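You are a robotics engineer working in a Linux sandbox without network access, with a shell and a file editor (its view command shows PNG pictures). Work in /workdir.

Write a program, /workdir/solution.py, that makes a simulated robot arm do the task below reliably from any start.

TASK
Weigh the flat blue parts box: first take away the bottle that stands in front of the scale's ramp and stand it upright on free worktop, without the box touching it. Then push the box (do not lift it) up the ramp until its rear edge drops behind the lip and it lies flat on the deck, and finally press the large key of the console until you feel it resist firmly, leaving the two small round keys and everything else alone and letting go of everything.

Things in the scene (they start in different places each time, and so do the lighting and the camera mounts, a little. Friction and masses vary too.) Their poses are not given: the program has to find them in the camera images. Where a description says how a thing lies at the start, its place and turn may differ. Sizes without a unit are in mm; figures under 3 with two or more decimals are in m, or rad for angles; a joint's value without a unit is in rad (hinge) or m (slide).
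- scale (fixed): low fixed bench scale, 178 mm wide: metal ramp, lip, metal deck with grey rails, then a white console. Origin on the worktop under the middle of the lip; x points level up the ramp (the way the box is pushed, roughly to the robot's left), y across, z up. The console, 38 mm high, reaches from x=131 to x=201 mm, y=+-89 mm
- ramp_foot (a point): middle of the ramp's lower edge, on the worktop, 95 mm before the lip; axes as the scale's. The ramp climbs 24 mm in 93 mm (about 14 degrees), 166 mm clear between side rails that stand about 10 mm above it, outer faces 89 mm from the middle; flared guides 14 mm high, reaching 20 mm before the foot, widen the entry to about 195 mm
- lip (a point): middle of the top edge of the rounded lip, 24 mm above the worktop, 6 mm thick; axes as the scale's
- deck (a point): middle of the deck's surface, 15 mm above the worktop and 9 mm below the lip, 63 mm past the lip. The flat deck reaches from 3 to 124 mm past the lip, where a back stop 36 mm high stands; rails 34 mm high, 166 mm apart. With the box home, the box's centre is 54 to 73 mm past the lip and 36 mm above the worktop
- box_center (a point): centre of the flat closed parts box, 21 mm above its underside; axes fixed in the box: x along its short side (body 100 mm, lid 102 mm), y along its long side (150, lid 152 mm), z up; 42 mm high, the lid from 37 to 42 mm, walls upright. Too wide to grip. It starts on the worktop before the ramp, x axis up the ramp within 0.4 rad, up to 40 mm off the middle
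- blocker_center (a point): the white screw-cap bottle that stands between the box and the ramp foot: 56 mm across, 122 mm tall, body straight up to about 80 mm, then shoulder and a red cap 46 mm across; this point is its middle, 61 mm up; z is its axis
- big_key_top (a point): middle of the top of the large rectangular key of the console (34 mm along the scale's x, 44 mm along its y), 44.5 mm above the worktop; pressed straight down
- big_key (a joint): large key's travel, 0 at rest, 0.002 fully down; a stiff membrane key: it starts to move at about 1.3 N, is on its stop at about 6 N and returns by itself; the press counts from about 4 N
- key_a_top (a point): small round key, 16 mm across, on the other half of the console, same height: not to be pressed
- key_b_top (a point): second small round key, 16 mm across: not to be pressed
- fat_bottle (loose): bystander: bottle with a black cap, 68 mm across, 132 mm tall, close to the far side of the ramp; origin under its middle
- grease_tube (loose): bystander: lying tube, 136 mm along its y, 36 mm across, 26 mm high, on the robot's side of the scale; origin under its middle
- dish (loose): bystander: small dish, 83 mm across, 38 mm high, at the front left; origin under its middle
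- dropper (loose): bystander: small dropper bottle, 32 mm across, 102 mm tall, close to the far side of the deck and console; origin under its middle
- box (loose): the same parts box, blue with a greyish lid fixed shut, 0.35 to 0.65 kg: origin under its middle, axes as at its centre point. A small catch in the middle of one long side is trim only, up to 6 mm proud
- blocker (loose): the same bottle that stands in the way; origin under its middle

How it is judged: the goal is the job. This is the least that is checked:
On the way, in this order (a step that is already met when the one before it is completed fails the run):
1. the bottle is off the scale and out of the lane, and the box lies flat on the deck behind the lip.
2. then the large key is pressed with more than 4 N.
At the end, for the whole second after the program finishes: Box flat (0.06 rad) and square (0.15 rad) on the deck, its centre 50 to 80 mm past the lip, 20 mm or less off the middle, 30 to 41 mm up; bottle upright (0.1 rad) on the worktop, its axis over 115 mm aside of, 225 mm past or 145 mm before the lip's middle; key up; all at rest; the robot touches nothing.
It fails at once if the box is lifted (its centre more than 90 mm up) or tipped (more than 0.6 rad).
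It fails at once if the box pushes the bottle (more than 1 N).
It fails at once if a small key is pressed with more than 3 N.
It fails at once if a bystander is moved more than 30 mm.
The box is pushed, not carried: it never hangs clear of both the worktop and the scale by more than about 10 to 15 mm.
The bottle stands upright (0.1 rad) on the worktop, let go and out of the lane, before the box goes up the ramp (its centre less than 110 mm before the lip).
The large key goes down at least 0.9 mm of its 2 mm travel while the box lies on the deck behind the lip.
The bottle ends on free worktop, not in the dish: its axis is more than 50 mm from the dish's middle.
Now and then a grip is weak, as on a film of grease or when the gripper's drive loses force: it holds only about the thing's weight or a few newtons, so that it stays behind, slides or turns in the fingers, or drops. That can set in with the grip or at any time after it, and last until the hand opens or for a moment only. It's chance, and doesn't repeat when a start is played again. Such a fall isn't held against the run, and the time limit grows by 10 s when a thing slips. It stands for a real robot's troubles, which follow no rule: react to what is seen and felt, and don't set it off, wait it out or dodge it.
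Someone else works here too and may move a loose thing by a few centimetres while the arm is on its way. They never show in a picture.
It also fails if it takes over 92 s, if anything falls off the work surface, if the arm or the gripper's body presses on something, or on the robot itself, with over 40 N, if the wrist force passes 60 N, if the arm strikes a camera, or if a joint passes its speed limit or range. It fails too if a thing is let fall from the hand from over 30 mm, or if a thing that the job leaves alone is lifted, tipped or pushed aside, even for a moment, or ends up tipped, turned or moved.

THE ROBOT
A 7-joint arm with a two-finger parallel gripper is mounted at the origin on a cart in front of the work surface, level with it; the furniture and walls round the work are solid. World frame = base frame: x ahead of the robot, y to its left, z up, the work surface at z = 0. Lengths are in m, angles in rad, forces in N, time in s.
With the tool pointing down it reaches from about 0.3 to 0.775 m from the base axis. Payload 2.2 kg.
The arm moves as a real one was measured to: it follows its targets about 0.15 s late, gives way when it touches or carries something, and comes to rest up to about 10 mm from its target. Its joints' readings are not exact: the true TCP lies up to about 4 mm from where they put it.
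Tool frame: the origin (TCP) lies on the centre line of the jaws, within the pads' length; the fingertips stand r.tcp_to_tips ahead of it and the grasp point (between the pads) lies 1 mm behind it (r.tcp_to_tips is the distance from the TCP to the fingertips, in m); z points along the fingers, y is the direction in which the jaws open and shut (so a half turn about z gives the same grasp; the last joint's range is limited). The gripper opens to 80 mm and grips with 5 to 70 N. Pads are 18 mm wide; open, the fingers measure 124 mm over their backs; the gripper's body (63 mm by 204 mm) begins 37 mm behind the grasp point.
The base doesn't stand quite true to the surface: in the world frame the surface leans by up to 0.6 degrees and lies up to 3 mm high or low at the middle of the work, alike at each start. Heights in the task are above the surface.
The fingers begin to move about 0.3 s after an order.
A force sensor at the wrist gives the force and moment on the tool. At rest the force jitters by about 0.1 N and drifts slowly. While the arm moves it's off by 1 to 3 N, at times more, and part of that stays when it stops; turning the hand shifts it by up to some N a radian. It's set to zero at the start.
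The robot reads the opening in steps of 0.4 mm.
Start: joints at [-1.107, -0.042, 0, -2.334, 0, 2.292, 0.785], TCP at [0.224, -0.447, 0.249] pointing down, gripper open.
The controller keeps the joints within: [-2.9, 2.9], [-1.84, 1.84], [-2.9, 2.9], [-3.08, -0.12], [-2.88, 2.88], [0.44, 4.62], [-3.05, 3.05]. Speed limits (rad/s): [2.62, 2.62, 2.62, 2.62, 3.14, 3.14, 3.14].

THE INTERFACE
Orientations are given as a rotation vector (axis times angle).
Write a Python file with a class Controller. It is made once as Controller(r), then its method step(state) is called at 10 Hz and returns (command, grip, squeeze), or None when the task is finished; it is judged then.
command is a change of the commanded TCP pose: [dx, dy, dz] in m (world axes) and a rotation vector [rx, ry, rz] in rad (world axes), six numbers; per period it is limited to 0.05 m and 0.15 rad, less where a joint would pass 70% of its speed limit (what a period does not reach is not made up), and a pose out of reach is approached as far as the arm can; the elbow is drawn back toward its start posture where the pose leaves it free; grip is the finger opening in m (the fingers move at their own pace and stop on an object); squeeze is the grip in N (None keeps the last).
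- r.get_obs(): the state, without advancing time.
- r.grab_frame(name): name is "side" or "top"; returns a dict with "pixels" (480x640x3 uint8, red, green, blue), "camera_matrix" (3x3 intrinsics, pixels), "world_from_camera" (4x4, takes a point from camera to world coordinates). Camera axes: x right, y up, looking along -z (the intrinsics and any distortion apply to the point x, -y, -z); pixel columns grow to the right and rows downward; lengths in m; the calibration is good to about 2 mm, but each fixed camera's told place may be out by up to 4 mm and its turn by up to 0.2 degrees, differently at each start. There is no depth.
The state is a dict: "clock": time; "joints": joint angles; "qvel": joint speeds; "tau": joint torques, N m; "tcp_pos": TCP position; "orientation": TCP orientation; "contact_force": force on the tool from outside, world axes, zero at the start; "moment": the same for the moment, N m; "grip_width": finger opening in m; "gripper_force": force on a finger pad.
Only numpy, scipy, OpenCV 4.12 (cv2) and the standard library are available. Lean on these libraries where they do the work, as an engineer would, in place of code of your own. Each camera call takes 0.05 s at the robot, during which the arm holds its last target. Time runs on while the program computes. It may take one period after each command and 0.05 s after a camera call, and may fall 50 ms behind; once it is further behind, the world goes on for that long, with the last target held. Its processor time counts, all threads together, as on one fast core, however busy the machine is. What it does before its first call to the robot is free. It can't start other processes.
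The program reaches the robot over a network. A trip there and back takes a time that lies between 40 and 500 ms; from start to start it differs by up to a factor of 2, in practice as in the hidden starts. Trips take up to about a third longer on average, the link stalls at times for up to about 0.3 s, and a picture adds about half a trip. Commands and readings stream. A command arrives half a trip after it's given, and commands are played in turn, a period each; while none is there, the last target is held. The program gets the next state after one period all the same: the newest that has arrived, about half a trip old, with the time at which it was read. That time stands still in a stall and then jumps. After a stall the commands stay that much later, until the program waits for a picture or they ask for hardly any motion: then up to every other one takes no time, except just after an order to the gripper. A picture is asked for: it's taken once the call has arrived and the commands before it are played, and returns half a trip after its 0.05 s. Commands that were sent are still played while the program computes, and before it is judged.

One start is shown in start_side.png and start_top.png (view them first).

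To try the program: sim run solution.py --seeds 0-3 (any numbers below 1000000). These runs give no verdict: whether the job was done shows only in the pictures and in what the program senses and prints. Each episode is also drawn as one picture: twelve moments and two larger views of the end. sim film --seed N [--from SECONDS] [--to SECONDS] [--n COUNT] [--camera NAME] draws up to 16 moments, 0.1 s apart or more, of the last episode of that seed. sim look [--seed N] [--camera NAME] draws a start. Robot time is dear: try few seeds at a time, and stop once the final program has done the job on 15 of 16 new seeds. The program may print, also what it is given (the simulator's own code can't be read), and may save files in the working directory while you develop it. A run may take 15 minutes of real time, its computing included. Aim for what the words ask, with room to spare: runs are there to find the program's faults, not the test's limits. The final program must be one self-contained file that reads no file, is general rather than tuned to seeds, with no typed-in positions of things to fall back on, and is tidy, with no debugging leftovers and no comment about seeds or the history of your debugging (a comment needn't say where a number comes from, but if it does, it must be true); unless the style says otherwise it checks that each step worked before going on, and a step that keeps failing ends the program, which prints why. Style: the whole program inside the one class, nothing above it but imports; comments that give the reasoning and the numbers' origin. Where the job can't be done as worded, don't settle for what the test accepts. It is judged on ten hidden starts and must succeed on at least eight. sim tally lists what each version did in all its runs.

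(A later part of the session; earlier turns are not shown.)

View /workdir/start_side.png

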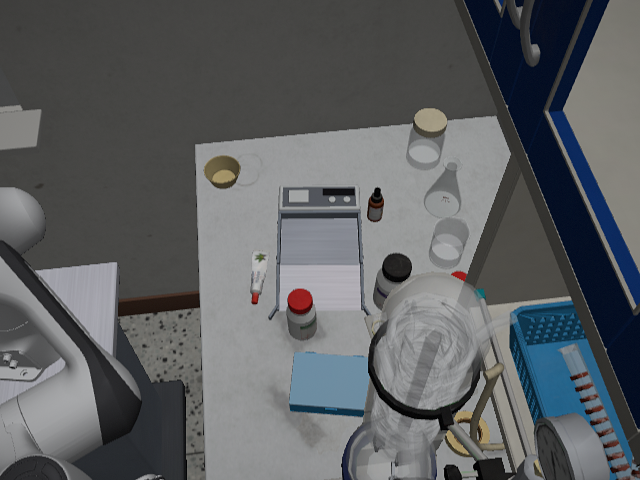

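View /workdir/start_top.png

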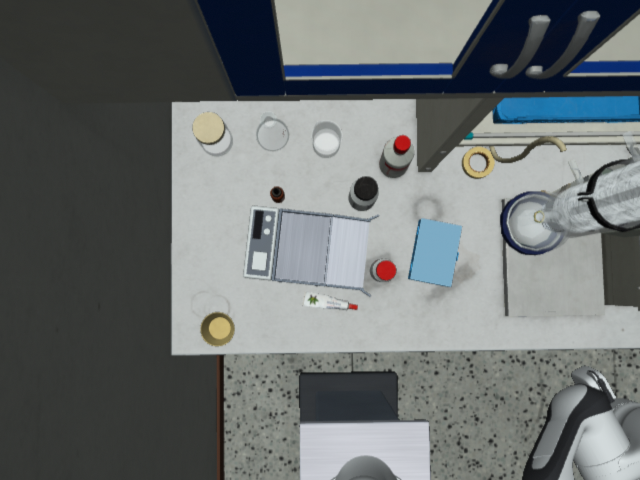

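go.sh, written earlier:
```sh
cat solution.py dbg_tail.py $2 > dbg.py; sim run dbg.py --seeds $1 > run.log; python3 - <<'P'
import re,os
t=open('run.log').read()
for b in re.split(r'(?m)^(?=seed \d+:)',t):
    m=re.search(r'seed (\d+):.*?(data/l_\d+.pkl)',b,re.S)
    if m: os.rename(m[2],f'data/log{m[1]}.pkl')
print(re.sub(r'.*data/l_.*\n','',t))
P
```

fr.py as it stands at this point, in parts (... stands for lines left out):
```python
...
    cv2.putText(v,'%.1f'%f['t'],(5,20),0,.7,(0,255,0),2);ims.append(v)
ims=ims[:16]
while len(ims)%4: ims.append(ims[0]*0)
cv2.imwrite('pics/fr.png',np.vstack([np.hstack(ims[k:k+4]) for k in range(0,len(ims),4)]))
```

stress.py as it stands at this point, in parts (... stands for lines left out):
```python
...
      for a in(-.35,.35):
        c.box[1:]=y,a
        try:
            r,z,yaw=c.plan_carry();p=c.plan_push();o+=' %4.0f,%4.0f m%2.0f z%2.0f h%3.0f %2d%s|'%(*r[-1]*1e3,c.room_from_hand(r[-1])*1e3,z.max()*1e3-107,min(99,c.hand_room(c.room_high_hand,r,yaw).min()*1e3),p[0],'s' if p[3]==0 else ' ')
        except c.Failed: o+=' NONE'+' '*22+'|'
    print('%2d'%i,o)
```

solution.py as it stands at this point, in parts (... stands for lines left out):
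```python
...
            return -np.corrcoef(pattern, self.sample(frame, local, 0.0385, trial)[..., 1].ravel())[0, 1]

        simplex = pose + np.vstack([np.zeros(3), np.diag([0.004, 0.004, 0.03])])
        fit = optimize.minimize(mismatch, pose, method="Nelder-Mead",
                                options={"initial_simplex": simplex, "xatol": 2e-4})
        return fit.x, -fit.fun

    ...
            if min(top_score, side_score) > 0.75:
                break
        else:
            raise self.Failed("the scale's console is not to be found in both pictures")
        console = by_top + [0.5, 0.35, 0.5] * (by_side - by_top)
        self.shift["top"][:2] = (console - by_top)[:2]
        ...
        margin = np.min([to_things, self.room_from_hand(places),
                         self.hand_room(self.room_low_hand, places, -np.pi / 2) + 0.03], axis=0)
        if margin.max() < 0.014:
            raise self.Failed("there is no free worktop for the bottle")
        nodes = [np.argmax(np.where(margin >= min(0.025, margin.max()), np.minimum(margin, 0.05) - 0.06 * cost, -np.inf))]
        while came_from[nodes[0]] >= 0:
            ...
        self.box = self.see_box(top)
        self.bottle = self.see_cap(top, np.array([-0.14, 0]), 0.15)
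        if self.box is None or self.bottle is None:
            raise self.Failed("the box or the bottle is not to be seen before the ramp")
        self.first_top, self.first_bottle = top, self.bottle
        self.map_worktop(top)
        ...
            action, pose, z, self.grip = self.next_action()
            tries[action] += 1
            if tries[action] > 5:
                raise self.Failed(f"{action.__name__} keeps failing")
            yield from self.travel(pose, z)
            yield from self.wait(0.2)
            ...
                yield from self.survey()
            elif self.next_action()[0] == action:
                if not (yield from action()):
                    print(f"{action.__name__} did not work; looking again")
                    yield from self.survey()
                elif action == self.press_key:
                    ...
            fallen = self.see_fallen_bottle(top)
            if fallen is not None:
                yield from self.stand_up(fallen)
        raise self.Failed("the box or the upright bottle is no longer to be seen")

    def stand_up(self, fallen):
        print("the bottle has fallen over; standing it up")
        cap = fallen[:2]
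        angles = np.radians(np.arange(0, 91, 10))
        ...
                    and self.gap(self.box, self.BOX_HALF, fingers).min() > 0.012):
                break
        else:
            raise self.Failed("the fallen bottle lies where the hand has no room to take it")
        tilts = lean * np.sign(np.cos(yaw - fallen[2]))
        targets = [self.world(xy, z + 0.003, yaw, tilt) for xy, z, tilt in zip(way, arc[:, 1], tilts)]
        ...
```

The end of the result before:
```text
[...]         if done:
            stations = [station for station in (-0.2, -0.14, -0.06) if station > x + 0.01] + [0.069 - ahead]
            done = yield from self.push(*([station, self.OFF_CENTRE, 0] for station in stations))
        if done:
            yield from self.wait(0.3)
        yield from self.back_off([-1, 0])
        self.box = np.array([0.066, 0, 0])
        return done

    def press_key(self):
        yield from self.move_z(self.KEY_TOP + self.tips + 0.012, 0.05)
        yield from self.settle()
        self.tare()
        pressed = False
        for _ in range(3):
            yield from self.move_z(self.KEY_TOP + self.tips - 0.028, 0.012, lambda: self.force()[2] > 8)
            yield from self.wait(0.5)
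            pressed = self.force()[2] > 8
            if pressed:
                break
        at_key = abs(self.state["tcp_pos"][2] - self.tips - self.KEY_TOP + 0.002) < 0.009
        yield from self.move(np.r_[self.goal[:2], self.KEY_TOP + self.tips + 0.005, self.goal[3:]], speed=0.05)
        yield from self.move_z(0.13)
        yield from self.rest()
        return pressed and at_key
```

```bash
cd /workdir; cat > solution.py <<'E'
from collections import Counter
from itertools import product

import cv2
import numpy as np
from scipy import ndimage, optimize, sparse
from scipy.spatial import KDTree
from scipy.spatial.transform import Rotation


class Controller:
    """Stand the bottle aside, push the box onto the scale, press the large key.

    The job is a generator, run(), that yields once per control period. It takes
    its next action from where things were last seen, goes there and looks again
    before it acts. That look checks the previous action and notices what has
    been moved meanwhile.

    Places are in the scale's frame (origin under the lip, x up the ramp, y
    towards the robot) unless called "world". A pose is (x, y, yaw). At hand yaw
    0 the jaws open across the lane, at -pi/2 along it. Units: m, rad, N, s.
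    """

    class Failed(Exception):
        """A step cannot be made to work; the message says why."""

    DT = 0.1

    # From the task description.
    CONSOLE_X = 0.166                      # middle of 131 to 201 mm
    KEY_TOP = 0.0445
    DECK_HEIGHT = 0.015
    BOX_HALF = np.array([0.051, 0.076])    # of the lid
    BOX_HEIGHT = 0.042
    BOTTLE_RADIUS = 0.028
    CAP_WIDTH = 0.046
    OPEN = 0.08
    PAD_HALF = 0.009
    HAND_HALF = np.array([0.032, 0.102])   # the gripper's body, seen from above

    # Measured in the pictures.
    KEY = np.array([0.164, 0.045])         # the large key's place on the scale
    CAP_HEIGHT = 0.114                     # middle of the cap

    # Chosen.
    CELL = 0.0025          # of the worktop map: about a pixel of the top camera
    FIRM = 40.0            # grip; the bottle weighs about 2 N
    GRASP_HEIGHT = 0.103   # pads on the cap's lower half, gripper's body 19 mm above the cap
    SKIM = 0.013           # carried this low, a bottle that slips has next to no way to fall
    HOVER = 0.19           # from here up the side camera sees the whole cap under the hand
    STANDOFF = 0.022       # finger to box when coming down: camera and arm errors together
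    OFF_CENTRE = 0.022     # keeps the gripper's body off the bottles on the scale's far side
    LEAD = 0.02            # a skewed box squares up more easily from y = -LEAD * yaw
    ENTRY_X = -0.185       # a box further on than this has no run left to be squared in
    HOME_X = 0.069         # the arm stops about 3 mm short, well within 54 to 73 mm

    def __init__(self, r):
        self.r = r
        self.tips = r.tcp_to_tips
        self.grip, self.squeeze = self.OPEN, self.FIRM
        self.shift = {"top": np.zeros(3), "side": np.zeros(3)}   # corrects the cameras' told places
        self.white = {}            # the worktop's colour in each camera
        self.goal = None           # where the hand should be: world x, y, z, yaw, tilt
        self.bias = np.zeros(3)    # added to the goal, as the arm does not quite reach its target
        self.rising = None         # whether the last vertical move went up
        self.sent = None           # the pose that the commands so far add up to
        self.job = self.run()
        cv2.setNumThreads(1)

    def step(self, state):
        self.state = state
        if self.sent is None:
            turn = Rotation.from_rotvec(state["orientation"])
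            self.sent = (np.array(state["tcp_pos"]), turn)
            ahead = turn.apply([1, 0, 0])
            self.goal = np.r_[state["tcp_pos"], np.arctan2(ahead[1], ahead[0]), 0.0]
        try:
            next(self.job)
        except StopIteration:
            print("Done: bottle aside, box on the deck, key pressed")
            return None
        except self.Failed as why:
            print("Stopped:", why)
            return None
        place = self.goal[:3] + self.bias
        turn = Rotation.from_euler("ZYX", [self.goal[3], self.goal[4], np.pi])
        command = np.r_[place - self.sent[0], (turn * self.sent[1].inv()).as_rotvec()]
        self.sent = (place, turn)
        return command, self.grip, self.squeeze

    # ----------------------------------------------------------------- the job

    def run(self):
        top = self.find_scale()
        self.box = self.see_box(top)
        self.bottle = self.see_cap(top, np.array([-0.095, 0]), 0.18)   # around the ramp's foot
        if self.box is None or self.bottle is None:
            raise self.Failed("the box or the bottle is not to be seen before the ramp")
        self.first_top, self.first_bottle = top, self.bottle
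        self.map_worktop(top)

        tries = Counter()
        surveyed = False
        while True:
            action, pose, z, self.grip = self.next_action()
            tries[action] += 1
            if tries[action] > 6:
                raise self.Failed(f"{action.__name__} keeps failing")
            yield from self.travel(pose, z)
            yield from self.wait(0.2)
            # Where the arm hides a thing from both cameras, a survey just made has to do.
            worked = self.look(action) or surveyed
            if worked and self.next_action()[0] == action:
                worked = yield from action()
                if not worked:
                    print(f"{action.__name__} did not work; looking again")
                elif action == self.press_key:
                    return
            surveyed = not worked
            if surveyed:
                yield from self.survey()

    def next_action(self):
        """What is to be done now, and the hand's pose, height and opening to start it from."""
        on_worktop = self.read_map(self.room, self.bottle[None])[0] > 0.02
        if self.room_from_pushing(self.bottle, self.plan_push()) < 0.008 or not on_worktop:
            return self.move_bottle, np.r_[self.bottle, self.grasp_yaw()], self.HOVER, self.OPEN
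        # From 54 mm on the rear edge is past the lip; 3 mm more for the error of the sighting.
        if self.box[0] > 0.057 and abs(self.box[1]) < 0.015 and abs(self.box[2]) < 0.12:
            return self.press_key, np.r_[self.KEY, 0], 0.075, 0.0
        push = self.plan_push()
        side, _, _, opening = push
        above_lid = 0.07 if self.box[0] < -0.15 else 0.11
        return (self.push_sideways if side else self.push_home,
                self.push_pose(self.box, push, self.STANDOFF), above_lid, opening)

    def look(self, action):
        """Sight box and bottle from where the hand is; False if one that matters is hidden."""
        top, side = self.picture("top"), self.picture("side")
        box = self.see_box(top)
        if box is None:
            box = self.see_box(side)
        front_and_far_edge_show = action == self.push_home or (action == self.push_sideways and self.box[1] > 0)
        if box is None and front_and_far_edge_show:
            box = self.see_box(top, partly_hidden=True)
        cap = self.see_cap(top, self.bottle, 0.09)
        if cap is None:
            cap = self.see_cap(side, self.bottle, 0.09)
            # Seen at a slant, the cap of a fallen bottle can pass for a shifted upright one.
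            if cap is not None and action != self.move_bottle and np.linalg.norm(cap - self.bottle) > 0.02:
                cap = None
        if box is not None:
            self.box = box
        if cap is not None:
            self.bottle = cap
        return cap is not None and (box is not None or action == self.move_bottle)

    def survey(self):
        """Take the arm out of the top camera's way and find box and bottle afresh."""
        behind_lane, beside_console = [-0.36, 0.10], [0.15, 0.15]
        for place in [behind_lane] * 3 + [beside_console] * 2:
            yield from self.travel(np.r_[place, -np.pi / 4], 0.24)
            yield from self.wait(0.3)
            top = self.picture("top")
            box, cap = self.see_box(top), self.see_cap(top, self.bottle, 0.25)
            if box is None:
                continue
            self.box = box
            if cap is not None:
                self.bottle = cap
                return
            fallen = self.see_fallen_bottle(top)
            if fallen is not None:
                print("the bottle has fallen over; standing it up")
                yield from self.stand_up(fallen)
        raise self.Failed("the box or the upright bottle is no longer to be seen")

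    # -------------------------------------------------------------- the bottle

    def holding(self):
        return abs(self.state["grip_width"] - self.CAP_WIDTH) < 0.006

    def move_bottle(self):
        """Take the bottle by its cap and stand it on free worktop."""
        targets = [self.world(*point) for point in zip(*self.plan_carry())]
        yield from self.move(self.world(self.bottle, self.HOVER - 0.02, self.grasp_yaw()), speed=0.15)
        if not (yield from self.lower(self.GRASP_HEIGHT, 0.08)):
            return False
        yield from self.settle()
        yield from self.set_grip(0.0)

        def trouble():
            # A weak grip means setting down and gripping anew, but not while above an obstacle.
            weak = self.state["gripper_force"] < 0.4 * self.FIRM
            low = self.goal[2] < self.GRASP_HEIGHT + self.SKIM + 0.003
            return not self.holding() or (weak and low) or np.linalg.norm(self.force()) > 12

        carried = yield from self.move_z(targets[0][2], 0.06, trouble)
        if carried:
            yield from self.wait(0.3)
            carried = yield from self.move(*targets, speed=0.06, stop=trouble, steer=True)
        if self.holding() and self.goal[2] > self.GRASP_HEIGHT + 0.001:
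            yield from self.set_down()
        carried = carried and self.holding()
        self.bottle = self.here()
        yield from self.set_grip(self.OPEN)
        yield from self.move_z(self.HOVER)
        return carried

    def set_down(self):
        """Lower the bottle until the worktop has taken its weight."""
        yield from self.rest()
        self.tare()
        yield from self.move_z(self.GRASP_HEIGHT - 0.010, 0.02,
                               lambda: self.force()[2] > 2.5 or not self.holding())

    def stand_up(self, fallen):
        """Raise a lying bottle by its cap, in an arc about the rim of its base.

        For the first 40 degrees its weight turns it in the lightest grip, while
        the hand leans the other way. Further up the weight has too little
        leverage, so the grip is made firm and the hand turns the other 50.
        """
        cap = fallen[:2]
        angles = np.radians(np.arange(0, 91, 10))
        arc = np.array([self.rot(angle) @ [self.CAP_HEIGHT, self.BOTTLE_RADIUS] for angle in angles])
        way = self.out_of(fallen, np.outer(arc[:, 0] - self.CAP_HEIGHT, [1, 0]))
        lean = np.interp(angles, np.radians([0, 40, 90]), np.radians([0, 22, -28]))
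        wrist = way + np.outer(0.15 * np.sin(lean), self.rot(fallen[2])[:, 0])
        for twist in (0, 0.2, -0.2, 0.4, -0.4):
            yaw = (fallen[2] + twist + 0.75 * np.pi) % np.pi - 0.75 * np.pi
            fingers = self.out_of(np.r_[cap, yaw], [[0, -0.042], [0, 0.042]])
            if (self.hand_room(self.room_low_hand, way[:5], yaw).min() > -0.03
                    and self.hand_room(self.room_high_hand, wrist, yaw).min() > -0.03
                    and self.gap(self.box, self.BOX_HALF, fingers).min() > 0.012):
                break
        else:
            raise self.Failed("the fallen bottle lies where the hand has no room to take it")
        tilts = lean * np.sign(np.cos(yaw - fallen[2]))
        targets = [self.world(xy, z + 0.003, yaw, tilt) for xy, z, tilt in zip(way, arc[:, 1], tilts)]

        def trouble():
            return not self.holding() or np.linalg.norm(self.force()) > 15

        self.grip = 0.07
        yield from self.travel(np.r_[cap, yaw], self.HOVER)
        if (yield from self.lower(self.BOTTLE_RADIUS, 0.07)):
            yield from self.settle()
            self.squeeze = 5.0
            yield from self.set_grip(0.0)
            raised = yield from self.move(*targets[:5], speed=0.05, stop=trouble, steer=True)
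            self.squeeze = self.FIRM
            yield from self.wait(0.4)
            if raised and (yield from self.move(*targets[5:], speed=0.05, stop=trouble, steer=True)):
                yield from self.set_down()
            yield from self.set_grip(self.OPEN)
        self.bottle = self.here()
        yield from self.move_z(self.HOVER)

    # ----------------------------------------------------------------- the box

    def push_height(self, x):
        """TCP height for pushing at x.

        On the worktop the tips are at half the box's height. From 60 mm before
        the lip they are at 36 mm: that clears the lip, and lifts the gripper's
        body over the box's rear, which rises to 75 mm as the box tips over the lip.
        """
        return self.tips + np.interp(x, [-0.14, -0.06], [0.020, 0.036])

    def push(self, *poses):
        """Push through the poses. Sliding takes under 10 N, so 20 N is a jam."""
        targets = [self.world(pose[:2], self.push_height(pose[0]), pose[2]) for pose in poses]
        return (yield from self.move(*targets, speed=0.04, steer=True,
                                     stop=lambda: np.linalg.norm(self.force()) > 20))

    def reach_box(self, push):
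        """Come down beside the box and bring the fingers up to its wall."""
        start = self.push_pose(self.box, push, self.STANDOFF)
        if self.grip != push[3]:
            yield from self.set_grip(push[3])
        if np.linalg.norm(self.world(start[:2], self.goal[2], start[2]) - self.goal) > 0.003:
            yield from self.travel(start, self.goal[2])
        return ((yield from self.lower(self.push_height(start[0]), 0.08))
                and (yield from self.push(self.push_pose(self.box, push))))

    def back_off(self, direction):
        """Leave the box's wall before rising, so that the fingers cannot catch the lid."""
        away = self.rot(self.scale[2]) @ direction * 0.025
        yield from self.move(self.goal + np.r_[away, 0.006, 0, 0], speed=0.12)

    def push_sideways(self):
        """Push on a short side until the box is in the middle of the lane."""
        push = self.plan_push()
        x, _, yaw = self.box
        aim = np.array([x, -self.LEAD * yaw, yaw])
        done = (yield from self.reach_box(push)) and (yield from self.push(self.push_pose(aim, push)))
        if done:
            yield from self.wait(0.3)
            self.box = aim   # expected; the next look checks it
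        yield from self.back_off([0, push[0]])
        return done

    def push_home(self):
        """Push on the rear wall with both open fingers, which make the box turn with the hand."""
        push = self.rear_push()
        offset = push[1]
        x = self.push_pose(self.box, push)[0]
        ahead = self.BOX_HALF[0] + self.PAD_HALF   # of the box's centre from the TCP
        done = yield from self.reach_box(push)
        if done and self.box[0] < self.ENTRY_X:
            # Square it, stop with its front 7 mm short of the guides, and see whether it will
            # enter: they leave 21 mm on either side.
            x = -0.233
            done = yield from self.push([x - 0.008, offset, 0], [x, offset, 0])
            yield from self.rest()
            box = self.see_box(self.picture("top"), partly_hidden=True)
            done = done and box is not None and abs(box[1]) + self.BOX_HALF[0] * abs(box[2]) < 0.018
            if done:
                # With the fingers on the box this also measures how camera and arm disagree.
                ahead = np.clip(box[0] - self.here()[0], ahead - 0.01, ahead + 0.01)
                y = box[1] + self.OFF_CENTRE
                done = yield from self.push([x - 0.008, offset, 0], [x - 0.008, y, 0], [x, y, 0])
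        if done:
            stations = [station for station in (-0.2, -0.14, -0.06) if station > x + 0.01]
            stations.append(self.HOME_X - ahead)
            done = yield from self.push(*([station, self.OFF_CENTRE, 0] for station in stations))
        if done:
            yield from self.wait(0.3)
            self.box = np.array([self.HOME_X, 0, 0])   # expected; the next look checks it
        yield from self.back_off([-1, 0])
        return done

    # ----------------------------------------------------------------- the key

    def press_key(self):
        """Press with the shut fingers until 8 N is felt at rest; the key is on its stop at 6 N."""
        touch = self.KEY_TOP + self.tips

        def firm():
            return self.force()[2] > 8

        yield from self.move_z(touch + 0.012, 0.05)
        yield from self.settle()
        self.tare()
        for _ in range(3):
            # The arm gives about 1.4 mm per N, so at this pace the lag adds only a few N.
            yield from self.move_z(touch - 0.028, 0.012, firm)
            yield from self.wait(0.5)
            if firm():
                break
        pressed = firm() and abs(self.state["tcp_pos"][2] - (touch - 0.002)) < 0.009
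        yield from self.move(np.r_[self.goal[:2], touch + 0.005, self.goal[3:]], speed=0.05)
        yield from self.move_z(0.13)
        yield from self.rest()
        return pressed

    # ---------------------------------------------------------------- planning

    def push_pose(self, box, push, standoff=0.0):
        """The hand's pose for a push = (side, offset along the wall, yaw to the box, opening).

        Side 0 is the rear wall, +1 the short wall nearer the robot, -1 the far one.
        """
        side, offset, turn, opening = push
        if side:
            finger = self.PAD_HALF if opening else 0.015   # shut, the fingers' backs may lead
            place = [offset, side * (self.BOX_HALF[1] + finger + standoff)]
        else:
            place = [-(self.BOX_HALF[0] + self.PAD_HALF + standoff), offset]
        return np.r_[self.out_of(box, place), box[2] + turn]

    def plan_push(self, tolerance=0.012):
        """A push from the side if the box is off the middle and the hand fits; else from behind."""
        x, y, yaw = self.box
        error = y + self.LEAD * yaw
        if abs(error) > tolerance and x < -0.14:
            side = np.sign(error)
            # Two fingers keep the box from turning; shut ones let the hand turn to where it fits.
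            options = [(side, offset, -np.pi / 2, 0.05) for offset in (0.0, 0.012)]
            options += [(side, 0.0, turn, 0.0) for turn in np.radians([-90, -68, -112, -45, -135, -22, 0])]
            for push in options:
                start = self.push_pose(self.box, push, self.STANDOFF)
                fingers = self.out_of(start, np.outer([-1, 1], [0, push[3] / 2 + 0.008]))
                to_scale = self.gap([0.043, 0, 0], [0.158, 0.103], fingers).min()   # with its guides
                if self.hand_room(self.room_low_hand, start[None, :2], start[2])[0] > -0.02 and to_scale > 0.016:
                    return push
        return self.rear_push()

    def rear_push(self):
        """Off centre on the ramp, but not where that would cost the leverage to square the box."""
        squaring = self.box[0] < self.ENTRY_X
        offset = np.clip(0.1 * self.box[2], 0, self.OFF_CENTRE) if squaring else self.OFF_CENTRE
        return 0, offset, 0.0, self.OPEN

    def hand_room(self, layer, xy, yaw):
        """Clearance of the gripper's body on a map layer.

        The layers overstate things by a few cm (see map_worktop), so a slightly
        negative value is still clear.
        """
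        end = 0.08 * np.stack([-np.sin(yaw), np.cos(yaw)], axis=-1)
        along = [self.read_map(layer, xy + share * end) for share in (-1, -0.5, 0, 0.5, 1)]
        return np.min(along, axis=0) - self.HAND_HALF[0]

    def room_from_pushing(self, xy, push):
        """Clearance of a bottle at xy from all that box and hand will sweep."""
        gaps = [self.gap([-0.175, 0.02, 0], [0.225, 0.11], xy),              # the lane
                self.gap([-0.28, 0, 0], [0.08, self.HAND_HALF[1]], xy),      # the hand while squaring
                self.gap([*self.KEY, 0], self.HAND_HALF, xy),
                self.gap(self.box, self.BOX_HALF, xy) - 0.03]
        for each in (push, self.rear_push()):
            gaps.append(self.gap(self.push_pose(self.box, each, self.STANDOFF), self.HAND_HALF, xy))
        return np.min(gaps, axis=0) - self.BOTTLE_RADIUS

    def bottle_room(self, xy):
        """Clearance of a bottle at xy from the things on the map, and from the box."""
        return (self.read_map(self.room, xy) - self.BOTTLE_RADIUS,
                self.gap(self.box, self.BOX_HALF, xy) - self.BOTTLE_RADIUS)

    def grasp_yaw(self):
        """Jaws across the lane, which leaves the side camera its view, or as near that as fits."""
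        yaws = np.linspace(0, -np.pi * 0.75, 7)
        return yaws[np.argmax(np.minimum(self.hand_room(self.room_high_hand, self.bottle, yaws), 0))]

    def plan_route(self):
        """The way to the best standing place: roomy, and reached by a short, wide route."""
        places = self.map[::2, ::2].reshape(-1, 2)
        reach = self.from_base(places)
        places = places[(reach > 0.34) & (reach < 0.74) & (places[:, 0] > -0.48)]
        to_things, to_box = self.bottle_room(places)
        for_hand = self.hand_room(self.room_high_hand, places, -np.pi / 2)
        shortfall = np.maximum([0.018 - to_things, 0.024 - to_box, -for_hand], 0)
        toll = 1 + np.sum((shortfall / 0.006) ** 2, axis=0)
        tree = KDTree(places)
        a, b = tree.query_pairs(4.6 * self.CELL, output_type="ndarray").T   # up to a knight's move apart
        weights = (toll[a] + toll[b]) / 2 * np.linalg.norm(places[a] - places[b], axis=1)
        graph = sparse.csr_matrix((weights, (a, b)), shape=(len(places),) * 2)
        cost, came_from = sparse.csgraph.dijkstra(graph, directed=False, indices=tree.query(self.bottle)[1],
                                                  return_predecessors=True)

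        # Room is kept for a sideways push even if the box only nearly needs one.
        margin = np.min([to_things, self.room_from_pushing(places, self.plan_push(tolerance=0.008)),
                         self.hand_room(self.room_low_hand, places, -np.pi / 2) + 0.03], axis=0)
        # 50 mm is ample. Places behind the start of the lane are only a last resort.
        margin = np.minimum(margin, np.where(places[:, 0] < -0.4, 0.02, 0.05))
        if margin.max() < 0.014:
            raise self.Failed("there is no free worktop for the bottle")
        nodes = [np.argmax(np.where(margin >= min(0.025, margin.max()), margin - 0.06 * cost, -np.inf))]
        while came_from[nodes[0]] >= 0:
            nodes.insert(0, came_from[nodes[0]])
        smooth = ndimage.gaussian_filter1d(places[nodes], 1, axis=0, mode="nearest")
        return np.vstack([self.bottle, smooth, places[nodes[-1]]])

    def plan_carry(self):
        """Places, TCP heights and hand yaws along the bottle's route."""
        route = self.plan_route()
        run = np.r_[0, np.cumsum(np.linalg.norm(np.diff(route, axis=0), axis=1))]
        apart = abs(run[:, None] - run)

        # Only in a narrow pass does it rise, at 45 degrees, over a guide (14 mm) or the box (42 mm).
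        to_things, to_box = self.bottle_room(route)
        needed = np.select([to_box < 0.010, to_things > 0.007, route[:, 0] < -0.11],
                           [0.055, self.SKIM, 0.023], 0.055)
        lift = np.max(needed - np.maximum(apart - 0.008, 0), axis=1)

        # Where there is room the jaws lie along the route, so that a bottle that slips down
        # to the worktop stays between the pads. The hand turns one way only, by at most 18 rad/m.
        heading = np.arctan2(*np.gradient(route, axis=0).T[::-1])
        wanted = (heading + np.pi / 4) % np.pi - 0.75 * np.pi
        choices = np.linspace(0, -np.pi / 2, 10)[:, None]
        room = self.hand_room(self.room_high_hand, route, choices)
        room[:, -1:] = self.hand_room(self.room_low_hand, route[-1:], choices)
        misfit = abs(choices - wanted) * (run > 0.01) * (run < run[-1] - 0.01)   # the ends have no clear heading
        yaw = choices[np.argmin(misfit + 500 * np.maximum(-room, 0), axis=0), 0]
        yaw = np.minimum.accumulate(np.min(yaw + 18 * apart, axis=1))
        return route, self.GRASP_HEIGHT + lift, yaw

    def plan_transfer(self, start, end):
        """A pose to pass through, and the whole way, such that the turning hand misses tall things."""
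        options = []
        for dx, dy, share in product((0, 0.06, 0.12), (0, 0.06), (0.5, 0, 1)):
            via = np.r_[(start[:2] + end[:2]) / 2 + [dx, dy], start[2] + share * (end[2] - start[2])]
            way = np.vstack([np.linspace(start, via, 12), np.linspace(via, end, 12)])
            room = self.hand_room(self.room_high_hand, way[:, :2], way[:, 2])
            shortfall = max(min(room[0], room[-1], 0.01) - room.min(), 0)
            options.append((100 * shortfall + dx + dy + 0.2 * abs(share - 0.5), via, way))
        return min(options, key=lambda option: option[0])[1:]

    # ------------------------------------------------------------------ motion

    def world(self, xy, z, yaw, tilt=0.0):
        return np.r_[self.out_of(self.scale, xy), z, self.scale[2] + yaw, tilt]

    def here(self):
        return self.into(self.scale, self.state["tcp_pos"][:2])

    def tare(self):
        """The force reading shifts as the arm moves and turns, so it is zeroed before each use."""
        self.force_zero = np.array(self.state["contact_force"])

    def force(self):
        return self.state["contact_force"] - self.force_zero

    def wait(self, seconds):
        """Hold still until the readings too have aged by this much: they stand still in a stall."""
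        end = self.state["clock"] + seconds
        for _ in range(round(seconds / self.DT)):
            yield
        while self.state["clock"] < end - self.DT / 2:
            yield

    def move(self, *targets, speed=0.3, stop=None, steer=False):
        """Run the goal through the targets; False if stop() cut that short.

        0.3 m/s and 1.25 rad/s keep the joints under the 70% of their speed
        limits at which commands would be clipped.
        """
        route = np.array([self.goal, *targets])
        legs = np.diff(route, axis=0)
        times = np.maximum(np.linalg.norm(legs[:, :3], axis=1) / speed, np.linalg.norm(legs[:, 3:], axis=1) / 1.25)
        times = np.r_[0, np.cumsum(times + 1e-6)]
        ramp = 4 if speed > 0.05 else 1   # periods to get up to speed
        pace = np.convolve(np.ones(int(np.ceil(times[-1] / self.DT))), np.ones(ramp))
        trail = [self.goal[:3]]
        for time in times[-1] * np.cumsum(pace) / pace.sum():
            if stop and stop():
                return False
            self.goal = np.array([np.interp(time, times, column) for column in route.T])
            if steer:
                # The lag is unknown, so the error is taken to the nearest goal of the last 1.2 s.
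                trail.extend(np.linspace(trail[-1], self.goal[:3], 4)[1:])
                error = min(np.array(trail[-36:]) - self.state["tcp_pos"], key=np.linalg.norm)
                self.bias = np.clip(self.bias + 0.1 * error, -0.012, 0.012)
            yield
        return True

    def move_z(self, z, speed=0.25, stop=None):
        """Move straight up or down. The hand strays about 6 mm outwards rising, 4 mm inwards sinking."""
        outward = self.goal[:2] / np.linalg.norm(self.goal[:2])
        rising = z > self.goal[2]
        if rising != self.rising:
            self.bias = np.r_[-0.006 * outward, 0.002] if rising else np.r_[0.004 * outward, -0.001]
        self.rising = rising
        return (yield from self.move(np.r_[self.goal[:2], z, self.goal[3:]], speed=speed, stop=stop))

    def lower(self, z, speed):
        """Sink into what should be free space; False if the hand lands on something."""
        self.tare()

        def blocked():
            return self.force()[2] > 6

        if not (yield from self.move_z(z, speed, blocked)):
            return False
        yield from self.wait(0.4)
        return not blocked()

    def travel(self, pose, z):
        """Take the empty hand up, across and down to a pose; a small correction goes straight."""
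        target = self.world(pose[:2], z, pose[2])
        if np.all(abs(target - self.goal) < [0.04, 0.04, 0.01, 0.3, 0.3]):
            yield from self.move(target, speed=0.15)
            return
        start = np.r_[self.into(self.scale, self.goal[:2]), self.goal[3] - self.scale[2]]
        via, way = self.plan_transfer(start, pose)
        # At 0.12 the gripper's body clears the bottles near the lane; the fingers need more.
        over_bottle = np.linalg.norm(way[:, :2] - self.bottle, axis=1).min() < 0.11
        height = max(z, self.HOVER if over_bottle else 0.12)
        if self.goal[2] < height:
            yield from self.move_z(height)
        yield from self.move(self.world(via[:2], (self.goal[2] + height) / 2, via[2]),
                             self.world(pose[:2], height, pose[2]))
        if z < height:
            yield from self.move_z(z)

    def rest(self):
        """Wait until the arm has caught up with its commands and stands still."""
        yield from self.wait(0.4)
        for _ in range(10):
            before = self.state["tcp_pos"]
            yield from self.wait(0.1)
            if np.linalg.norm(self.state["tcp_pos"] - before) < 0.0006:
                break

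    def settle(self):
        """Come to rest on the goal, by commanding past it as far as the arm falls short."""
        yield from self.rest()
        for _ in range(2):
            error = self.goal[:3] - self.state["tcp_pos"]
            if np.linalg.norm(error) < 0.0025:
                break
            self.bias = np.clip(self.bias + error, -0.015, 0.015)
            yield from self.rest()

    def set_grip(self, opening):
        """Order an opening and wait until the fingers, which start late, have stopped."""
        self.grip = opening
        yield from self.wait(0.6)
        for _ in range(10):
            before = self.state["grip_width"]
            yield from self.wait(0.2)
            width = self.state["grip_width"]
            arrived = abs(width - opening) < 0.002 or self.state["gripper_force"] > 0.5
            if arrived and abs(width - before) < 0.0005:
                break

    # ------------------------------------------------------------------ vision

    def picture(self, name):
        frame = dict(self.r.grab_frame(name), name=name)
        frame["pixels"] = frame["pixels"].astype(np.float32)
        return frame

    def eye(self, frame):
        return frame["world_from_camera"][:3, 3] + self.shift[frame["name"]]

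    def sample(self, frame, xy, z, pose=None):
        """The picture at a grid of places at height z, given in the scale's frame or in that of pose."""
        xy = self.out_of(self.scale if pose is None else pose, xy)
        points = np.dstack([xy, np.broadcast_to(z, xy.shape[:2])])
        local = (points - self.eye(frame)) @ frame["world_from_camera"][:3, :3] * [1, -1, -1]
        uv = (local @ frame["camera_matrix"].T / local[..., 2:]).astype(np.float32)
        return cv2.remap(frame["pixels"], uv[..., 0], uv[..., 1], cv2.INTER_LINEAR)

    def colours(self, frame, xy, z):
        """Red, green and blue relative to the worktop's, which takes out the lighting."""
        return np.moveaxis(self.sample(frame, xy, z) / self.white[frame["name"]], -1, 0)

    @staticmethod
    def blobs(mask, trim):
        """The connected parts of a mask, without what is thinner than trim cells."""
        disc = cv2.getStructuringElement(cv2.MORPH_ELLIPSE, (trim, trim))
        count, labels = cv2.connectedComponents(cv2.morphologyEx(mask.astype(np.uint8), cv2.MORPH_OPEN, disc))
        return [labels == k for k in range(1, count)]

    def console_pattern(self, xy, parallax=0.0):
        """Brightness of the console at xy from its middle; the layout is measured in the pictures."""
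        def patch(points, centre, half):
            return np.all(abs(points - centre) < half, axis=-1)

        xy = xy + [self.CONSOLE_X, 0]
        grey = np.ones(xy.shape[:2], np.float32)
        grey[patch(xy, [self.CONSOLE_X, 0], [0.027, 0.080])] = 0.55   # panel
        grey[patch(xy, [0.178, -0.043], [0.010, 0.035])] = 0.15       # display
        grey[patch(xy - parallax, self.KEY, [0.017, 0.022])] = 1
        for y in (-0.028, -0.060):                                    # small keys
            grey[np.linalg.norm(xy - parallax - [0.154, y], axis=-1) < 0.008] = 1
        return grey

    def search_console(self, frame):
        """Rough world pose of the console, anywhere in reach, with the ramp running roughly left."""
        cell, half = 0.004, 24
        world = self.grid(0.25, 0.9, -0.4, 0.6, cell)
        grey = self.sample(frame, world, 0.04, np.zeros(3)).mean(2)
        window = self.grid(-half, half + 1, -half, half + 1, 1) * cell
        found = []
        for yaw in np.pi / 2 + np.arange(-0.9, 0.91, 0.06):
            local = window @ self.rot(yaw)
            mask = np.all(abs(local) < [0.034, 0.088], axis=-1).astype(np.float32)
            match = cv2.matchTemplate(grey, self.console_pattern(local), cv2.TM_CCOEFF_NORMED, mask=mask)
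            _, score, _, (col, row) = cv2.minMaxLoc(np.where(abs(match) <= 1, match, 0))   # blank areas give 0/0
            found.append((score, *world[row + half, col + half], yaw))
        return np.array(max(found)[1:])

    def fit_console(self, frame, pose):
        """The console's refined world pose and its correlation with the pattern."""
        local = self.grid(-0.0315, 0.032, -0.0845, 0.085, 0.001)
        eye = self.eye(frame)
        parallax = -self.into(pose, eye[:2]) * 0.006 / eye[2]   # the keys stand 6 mm proud
        pattern = cv2.GaussianBlur(self.console_pattern(local, parallax), (0, 0), 1.2).ravel()

        def mismatch(trial):
            return -np.corrcoef(pattern, self.sample(frame, local, 0.0385, trial)[..., 1].ravel())[0, 1]

        simplex = pose + np.vstack([np.zeros(3), np.diag([0.004, 0.004, 0.03])])
        fit = optimize.minimize(mismatch, pose, method="Nelder-Mead",
                                options={"initial_simplex": simplex, "xatol": 2e-4})
        return fit.x, -fit.fun

    def find_scale(self):
        """Locate the scale by its console and make both cameras agree on it; gives the top picture."""
        for _ in range(3):
            top, side = self.picture("top"), self.picture("side")
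            by_top, top_score = self.fit_console(top, self.search_console(top))
            by_side, side_score = self.fit_console(side, by_top)
            if min(top_score, side_score) > 0.75:
                break
        else:
            raise self.Failed("the scale's console is not to be found in both pictures")
        # The cameras err independently; the side one looks along y, so it counts for less there.
        console = by_top + [0.5, 0.35, 0.5] * (by_side - by_top)
        self.shift["top"][:2] = (console - by_top)[:2]
        self.shift["side"][:2] = (console - by_side)[:2]
        self.scale = np.r_[self.out_of(console, [-self.CONSOLE_X, 0]), console[2]]
        for frame in (top, side):
            around = self.sample(frame, self.grid(-0.3, 0.25, -0.25, 0.15, 0.01), 0.0)
            self.white[frame["name"]] = np.median(around, axis=(0, 1))
        return top

    def red_patches(self, frame, near, span, z):
        """(centre, yaw, size) of the red patches in the arm's reach, taken to be at height z; nearest first."""
        area = self.grid(-span, span, -span, span, 0.001) + near
        red, green, blue = self.colours(frame, area, z)
        patches = []
        for blob in self.blobs(red > 1.5 * np.maximum(green, blue) + 0.03, 7):
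            pose, size = self.rectangle(area[blob])
            if self.from_base(pose[:2]) < 0.775:
                patches.append((area[blob].mean(0), pose[2], size))
        return sorted(patches, key=lambda patch: np.linalg.norm(patch[0] - near))

    def see_cap(self, frame, near, span):
        """Where the upright bottle stands, or None. The tube's cap and a half-hidden one are too small."""
        for centre, _, size in self.red_patches(frame, near, span, self.CAP_HEIGHT):
            if size[0] > 0.87 * self.CAP_WIDTH and size[1] < 1.4 * self.CAP_WIDTH:
                return centre
        return None

    def see_fallen_bottle(self, top):
        """Pose of a lying bottle's cap, x pointing away from the base, or None.

        The cap shows as a bar across the axis. The white body is hard to tell
        from the worktop, but it lies where the picture has changed since the start.
        """
        body = self.grid(-0.11, -0.02, -0.028, 0.029, 0.002)

        def change(pose):
            xy = self.out_of(pose, body)
            before = self.colours(self.first_top, xy, self.BOTTLE_RADIUS)
            before[:, np.linalg.norm(xy - self.first_bottle, axis=-1) < 0.04] = 1
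            return np.minimum(abs(self.colours(top, xy, self.BOTTLE_RADIUS) - before), 0.12).mean()

        for centre, yaw, size in self.red_patches(top, self.bottle, 0.3, self.BOTTLE_RADIUS):
            if 0.8 * self.CAP_WIDTH < size[1] < 1.2 * self.CAP_WIDTH:
                yaws = yaw + np.add.outer([0, np.pi], np.arange(-0.3, 0.31, 0.03)).ravel()
                return max((np.r_[centre, each] for each in yaws), key=change)
        return None

    def see_box(self, frame, partly_hidden=False):
        """The box's pose, or None. If partly_hidden, the arm may cover its rear and its near side."""
        area = self.grid(-0.45, 0.16, -0.22, 0.22, 0.002)
        floor = 0.0
        for _ in range(2):   # the first pass tells whether it lies on the worktop or on the deck
            red, green, blue = self.colours(frame, area, floor + self.BOX_HEIGHT)
            # Green and blue exceed red by over 20% on the box, by up to about 6% on the metal.
            bluish = np.minimum(green, blue) - red > np.maximum(0.14 * red, 0.06)
            blob = max(self.blobs(bluish, 5), key=np.sum, default=None)
            if blob is None:
                return None
            floor = self.DECK_HEIGHT if area[blob][:, 0].mean() > -0.06 else 0.0
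        pose, size = self.rectangle(area[blob])
        missing = np.maximum(2 * self.BOX_HALF - size, 0)
        if missing.max() > (0.06 if partly_hidden else 0.007):
            return None
        pose[:2] = self.out_of(pose, missing * [-0.5, 0.5])
        return self.fit_box(frame, pose, floor, partly_hidden)

    def fit_box(self, frame, pose, floor, partly_hidden):
        """Fit the box's outline to where the blue ends; None if too little of it is borne out."""
        count = 24   # probes on each side: front, near, rear, far
        normals = np.repeat([[1, 0], [0, 1], [-1, 0], [0, -1]], count, axis=0)
        along = np.tile(np.linspace(-0.85, 0.85, count), 4)[:, None]
        outline = (normals + along * normals[:, ::-1]) * self.BOX_HALF
        # Where the camera sees a wall, the outline is that wall's foot, 1 mm inside the lid.
        eye = self.eye(frame)
        slant = np.sum((self.into(pose, self.into(self.scale, eye[:2])) - outline) * normals, 1) / eye[2]
        wall_shows = (slant * self.BOX_HEIGHT > 0.001)[:, None]
        outline = outline - 0.001 * normals * wall_shows
        heights = np.where(wall_shows, floor, floor + self.BOX_HEIGHT)

        def misses(trial, edge, clear):
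            return np.sum((self.into(trial, edge) - outline) * normals, 1) * clear

        for span in (0.009 if partly_hidden else 0.024, 0.006):
            steps = np.arange(-span, span, 0.0005)
            probes = self.out_of(pose, outline[:, None] + steps[:, None] * normals[:, None])
            red, green, blue = self.colours(frame, probes, heights)
            fall = ndimage.gaussian_filter1d(red - np.minimum(green, blue), 3, axis=1, order=1)
            edge = probes[np.arange(len(probes)), fall.argmax(1)]
            clear = fall.max(1) > 0.3 * np.percentile(fall.max(1), 75)
            if partly_hidden:
                clear[normals[:, 0] < 0] = False
            pose = optimize.least_squares(misses, pose, args=(edge, clear), loss="cauchy",
                                          f_scale=span / 10, x_scale=[1, 1, 15]).x
        seen = (clear & (abs(misses(pose, edge, clear)) < 0.003)).reshape(4, count).mean(1)
        enough = seen[[0, 3]].min() > 0.3 if partly_hidden else np.sort(seen)[1] > 0.3 and seen.mean() > 0.5
        return pose if enough else None

    def map_worktop(self, top):
        """Make the map's layers of distances: room for the bottle, and for a low and a high hand."""
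        self.map = self.grid(-0.68, 0.44, -0.40, 0.32, self.CELL)
        shade = np.log(self.sample(top, self.map, 0.0) + 8)
        slope = ndimage.gaussian_gradient_magnitude(shade.mean(2), 1)
        tint = shade - np.log(self.white["top"] + 8)
        # Things, glass too, have sharp edges or another colour; stains have soft edges.
        taken = (slope > 0.05) | (abs(tint.mean(2)) > 0.45) | (np.ptp(tint, axis=2) > 0.15)
        taken = ndimage.binary_dilation(taken, iterations=8, mask=slope > 0.022)
        # Box and bottle will move, and the scale and its guides are better drawn than seen.
        taken &= self.gap(self.box, self.BOX_HALF, self.map) > 0.025
        taken &= np.linalg.norm(self.map - self.bottle, axis=-1) > 0.055
        mirrored = np.dstack([self.map[..., 0], abs(self.map[..., 1])])
        to_scale = np.minimum(self.gap([0.058, 0, 0], [0.143, 0.089], self.map),
                              self.gap([-0.103, 0.092, -0.6], [0.016, 0.003], mirrored))
        taken = taken & (to_scale > 0.018) | (to_scale == 0)
        for speck in self.blobs(taken, 1):   # small, faint remains of stains
            if speck.sum() * self.CELL ** 2 < 0.0008 and abs(tint[speck]).max() < 0.45:
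                taken[speck] = False
        # A small enclosed patch is the inside of a glass, not worktop.
        free = np.any([part for part in self.blobs(~taken, 7) if part.sum() * self.CELL ** 2 > 0.012], axis=0)
        self.room = ndimage.distance_transform_edt(free) * self.CELL

        eye = self.eye(top)
        under_eye = self.into(self.scale, eye[:2])

        def room_from(things):
            # An overhang shows further out than it is. With no depth, a thing is taken to fill
            # its line of sight up to 0.2 m, the height of the gripper's body.
            swept = [self.read_map(things.astype(float), under_eye + (self.map - under_eye) / (1 - z / eye[2]))
                     for z in np.linspace(0, 0.2, 5)]
            return ndimage.distance_transform_edt(np.max(swept, axis=0) < 0.5) * self.CELL

        # Near the robot lie only low things, and the bottles beside the scale (up to 132 mm)
        # pass under a hand that is at carrying height.
        tall = ~free & (to_scale > 0.022) & (self.from_base(self.map) > 0.6)
        beside_scale = self.gap([0.05, 0, 0], [0.17, 0.215], self.map) == 0
        self.room_low_hand = room_from(tall)
        self.room_high_hand = room_from(tall & ~beside_scale)

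    def read_map(self, layer, xy):
        index = np.moveaxis((xy - self.map[0, 0]) / self.CELL, -1, 0)
        return ndimage.map_coordinates(layer, index, order=1, mode="nearest")

    # ---------------------------------------------------------------- geometry

    @staticmethod
    def rot(angle):
        c, s = np.cos(angle), np.sin(angle)
        return np.array([[c, -s], [s, c]])

    def out_of(self, pose, xy):
        """Places given in the frame of pose, in the frame that pose is given in."""
        return np.asarray(xy) @ self.rot(pose[2]).T + pose[:2]

    def into(self, pose, xy):
        """The inverse of out_of."""
        return (np.asarray(xy) - pose[:2]) @ self.rot(pose[2])

    def from_base(self, xy):
        return np.linalg.norm(self.out_of(self.scale, xy), axis=-1)

    def gap(self, pose, half, xy):
        """Distance from xy to the rectangle with this pose and these half sizes."""
        return np.linalg.norm(np.maximum(abs(self.into(np.asarray(pose), xy)) - half, 0), axis=-1)

    @staticmethod
    def rectangle(points):
        """Pose (x along the short side) and size of the smallest rectangle around the points."""
        centre, size, degrees = cv2.minAreaRect(points.astype(np.float32))
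        yaw = np.radians(degrees + (90 if size[0] > size[1] else 0))
        return np.r_[centre, (yaw + np.pi / 2) % np.pi - np.pi / 2], np.sort(size)

    @staticmethod
    def grid(x0, x1, y0, y1, cell):
        return np.dstack(np.mgrid[x0:x1:cell, y0:y1:cell])
E
sed -i 's/c.room_from_hand(r\[-1\])/c.room_from_pushing(r[-1],p)/' stress.py; python3 stress.py | grep -n 'NONE\|h-[123][0-9]'
python3 - <<'E'
import pickle,cv2,numpy as np
ims=[]
for s in range(1,13):
    d=pickle.load(open(f'data/log{s}.pkl','rb'));F=[f for f in d['F'] if f['name']=='side']
    a,b=F[0]['pixels'].mean(2),F[-1]['pixels'].mean(2)
    ims.append(np.dstack([a,a,b]).astype(np.uint8)[100:440,160:520])
cv2.imwrite('pics/fr.png',np.vstack([np.hstack(ims[k:k+4]) for k in (0,4,8)]))
E
bash go.sh 24-31 | grep -v 'printed\|drawn'
```

View /workdir/pics/fr.png

```text
9: 8  -450,  80 m22 z 9 h 30 -1s| -450,  80 m22 z 9 h 30 -1 | -450, 100 m22 z 9 h 50 -1 | -365,-185 m20 z 9 h-10 -1 | -360,-180 m22 z 9 h -5 -1 | -360,-180 m28 z 9 h -5 -1 | -255,-160 m30 z 9 h -3  1 | -255,-160 m30 z 9 h -3  1 |
17:16  -135,-200 m28 z 9 h-32 -1 | -115,-210 m21 z 9 h -9 -1 | -140,-195 m28 z 9 h -3 -1 | -130,-200 m25 z 9 h -2 -1 | -140,-195 m35 z 9 h -3 -1 | -145,-195 m34 z51 h -1 -1 | -170,-175 m51 z 9 h  5  1 | -170,-175 m51 z 9 h  5  1 |
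seed 24: ran (43.59 s, 0.31 s of it while the program computed)
  peaks (forces smoothed over 0.04 s; joint_speed as a share of its limit): {'wrist_N': 11.32, 'joint_speed': 0.47}
    3.1 look move_bottle True box [-251.6   12.2 -294.9] bottle [-131.    37.3]
       carry to [ 90. 205.] max z 126.0
    3.1-17.9 move_bottle True
    20.8 look push_home True box [-251.7   12.7 -292.2] bottle [ 82.6 208.9]
       partial [-171.8   -4.5  -19.2] tcp [-234.6   -2. ]
    20.8-33.8 push_home True
    36.1 look press_key True box [67.   2.8  8.6] bottle [ 80.5 208. ]
    36.1-42.2 press_key True
    Done: bottle aside, box on the deck, key pressed
seed 25: ran (40.58 s, 0.38 s of it while the program computed)
  peaks (forces smoothed over 0.04 s; joint_speed as a share of its limit): {'wrist_N': 12.32, 'joint_speed': 0.56}
    3.1 look move_bottle True box [-261.9  -13.1  194.9] bottle [-140.8  -26.5]
       carry to [-240. -205.] max z 116.0
    3.1-15.0 move_bottle True
    17.3 look push_home True box [-259.9  -14.1  201.1] bottle [-242.2 -208.4]
       partial [-172.3    4.    22.5] tcp [-235.    19.4]
    17.3-30.7 push_home True
    33.0 look press_key True box [64.1 -4.  12.4] bottle [-242.2 -208.3]
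    33.0-39.2 press_key True
    Done: bottle aside, box on the deck, key pressed
seed 26: ran (39.35 s, 0.38 s of it while the program computed)
  peaks (forces smoothed over 0.04 s; joint_speed as a share of its limit): {'wrist_N': 11.09, 'joint_speed': 0.36}
    3.2 look move_bottle True box [-247.1    9.9 -236.7] bottle [-132.   -34.7]
       carry to [-180. -180.] max z 116.0
    3.2-14.4 move_bottle True
    16.6 look push_home True box [-248.1   13.2 -237.8] bottle [-182.8 -180.2]
       partial [-171.5   -2.6  -22.2] tcp [-234.7   -1.3]
    16.6-29.8 push_home True
    32.1 look press_key True box [64.6  2.4 11.2] bottle [-182.8 -180. ]
    32.1-38.0 press_key True
    Done: bottle aside, box on the deck, key pressed
seed 27: ran (47.8 s, 0.26 s of it while the program computed)
  peaks (forces smoothed over 0.04 s; joint_speed as a share of its limit): {'wrist_N': 11.19, 'joint_speed': 0.46}
    3.0 look move_bottle True box [-246.1   27.9 -218.1] bottle [-135.6   48.5]
       carry to [-230. -160.] max z 116.0
    3.0-15.6 move_bottle True
    17.9 look push_sideways True box [-246.9   27.4 -212. ] bottle [-232.7 -163.5]
    17.9-22.2 push_sideways True
    25.3 look push_home True box [-247.1    4.9 -212.5] bottle [-232.7 -163.5]
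       partial [-175.2   -2.8  -18.1] tcp [-235.8   -1. ]
    25.3-38.0 push_home True
    40.3 look press_key True box [65.9  3.1 19.3] bottle [-232.6 -163.6]
    40.3-46.4 press_key True
    Done: bottle aside, box on the deck, key pressed
seed 28: ran (40.37 s, 0.42 s of it while the program computed)
  peaks (forces smoothed over 0.04 s; joint_speed as a share of its limit): {'wrist_N': 10.07, 'joint_speed': 0.44}
    3.1 look move_bottle True box [-260.4   -4.6  307.5] bottle [-135.6   35.8]
       carry to [-210. -165.] max z 116.0
    3.1-15.2 move_bottle True
    17.4 look push_home True box [-261.    -4.3  315.5] bottle [-211.2 -166.7]
       partial [-172.4    5.8   15.5] tcp [-234.4   22.7]
    17.4-30.6 push_home True
    32.9 look press_key True box [65.4 -2.2  8.8] bottle [-211.1 -166.7]
    32.9-39.0 press_key True
    Done: bottle aside, box on the deck, key pressed
seed 29: ran (47.58 s, 0.4 s of it while the program computed)
  peaks (forces smoothed over 0.04 s; joint_speed as a share of its limit): {'wrist_N': 9.67, 'joint_speed': 0.43}
    3.1 look move_bottle True box [-257.2  -26.2  -87.1] bottle [-137.   -23.9]
       carry to [-110. -215.] max z 116.0
    3.1-15.3 move_bottle True
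    17.2 look push_sideways True box [-259.5  -26.7  -90.4] bottle [-110.4 -213.1]
    17.2-21.5 push_sideways True
    24.7 look push_home True box [-257.     1.5  -85. ] bottle [-110.4 -213.2]
       partial [-172.6   -0.6    8.4] tcp [-235.1    0. ]
    24.7-38.1 push_home True
    40.4 look press_key True box [68.9  4.8 16.9] bottle [-110.4 -213.2]
    40.4-46.2 press_key True
    Done: bottle aside, box on the deck, key pressed
seed 30: ran (46.49 s, 0.4 s of it while the program computed)
  peaks (forces smoothed over 0.04 s; joint_speed as a share of its limit): {'wrist_N': 11.18, 'joint_speed': 0.51}
    3.2 look move_bottle True box [-248.6   32.7 -279.4] bottle [-134.5   15.2]
       carry to [-160. -150.] max z 116.0
    3.2-14.4 move_bottle True
    16.7 look push_sideways True box [-248.1   34.2 -281.2] bottle [-164.1 -151.2]
    16.7-20.6 push_sideways True
    23.8 look push_home True box [-249.2    6.6 -288. ] bottle [-164.1 -151.2]
       partial [-174.2   -2.5  -22.1] tcp [-234.7   -0.7]
    23.8-36.8 push_home True
    39.1 look press_key True box [64.4  2.9 19.3] bottle [-164.1 -151.2]
    39.1-45.1 press_key True
    Done: bottle aside, box on the deck, key pressed
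seed 31: ran (50.84 s, 0.36 s of it while the program computed)
  peaks (forces smoothed over 0.04 s; joint_speed as a share of its limit): {'wrist_N': 11.07, 'joint_speed': 0.42}
    3.1 look move_bottle True box [-250.1  -25.8 -229.3] bottle [-135.5  -19.9]
       carry to [ 50. 205.] max z 116.0
    3.1-18.0 move_bottle True
    20.9 look push_sideways True box [-250.   -26.  -229.2] bottle [ 40.4 206.5]
    20.9-25.1 push_sideways True
    28.2 look push_home True box [-250.     5.7 -228.4] bottle [ 40.4 206.4]
       partial [-173.5   -2.9  -17.1] tcp [-233.9   -1.3]
    28.2-41.0 push_home True
    43.3 look press_key True box [69.7  3.3 18.3] bottle [ 37.6 204.6]
    43.3-49.5 press_key True
    Done: bottle aside, box on the deck, key pressed
8 run
```

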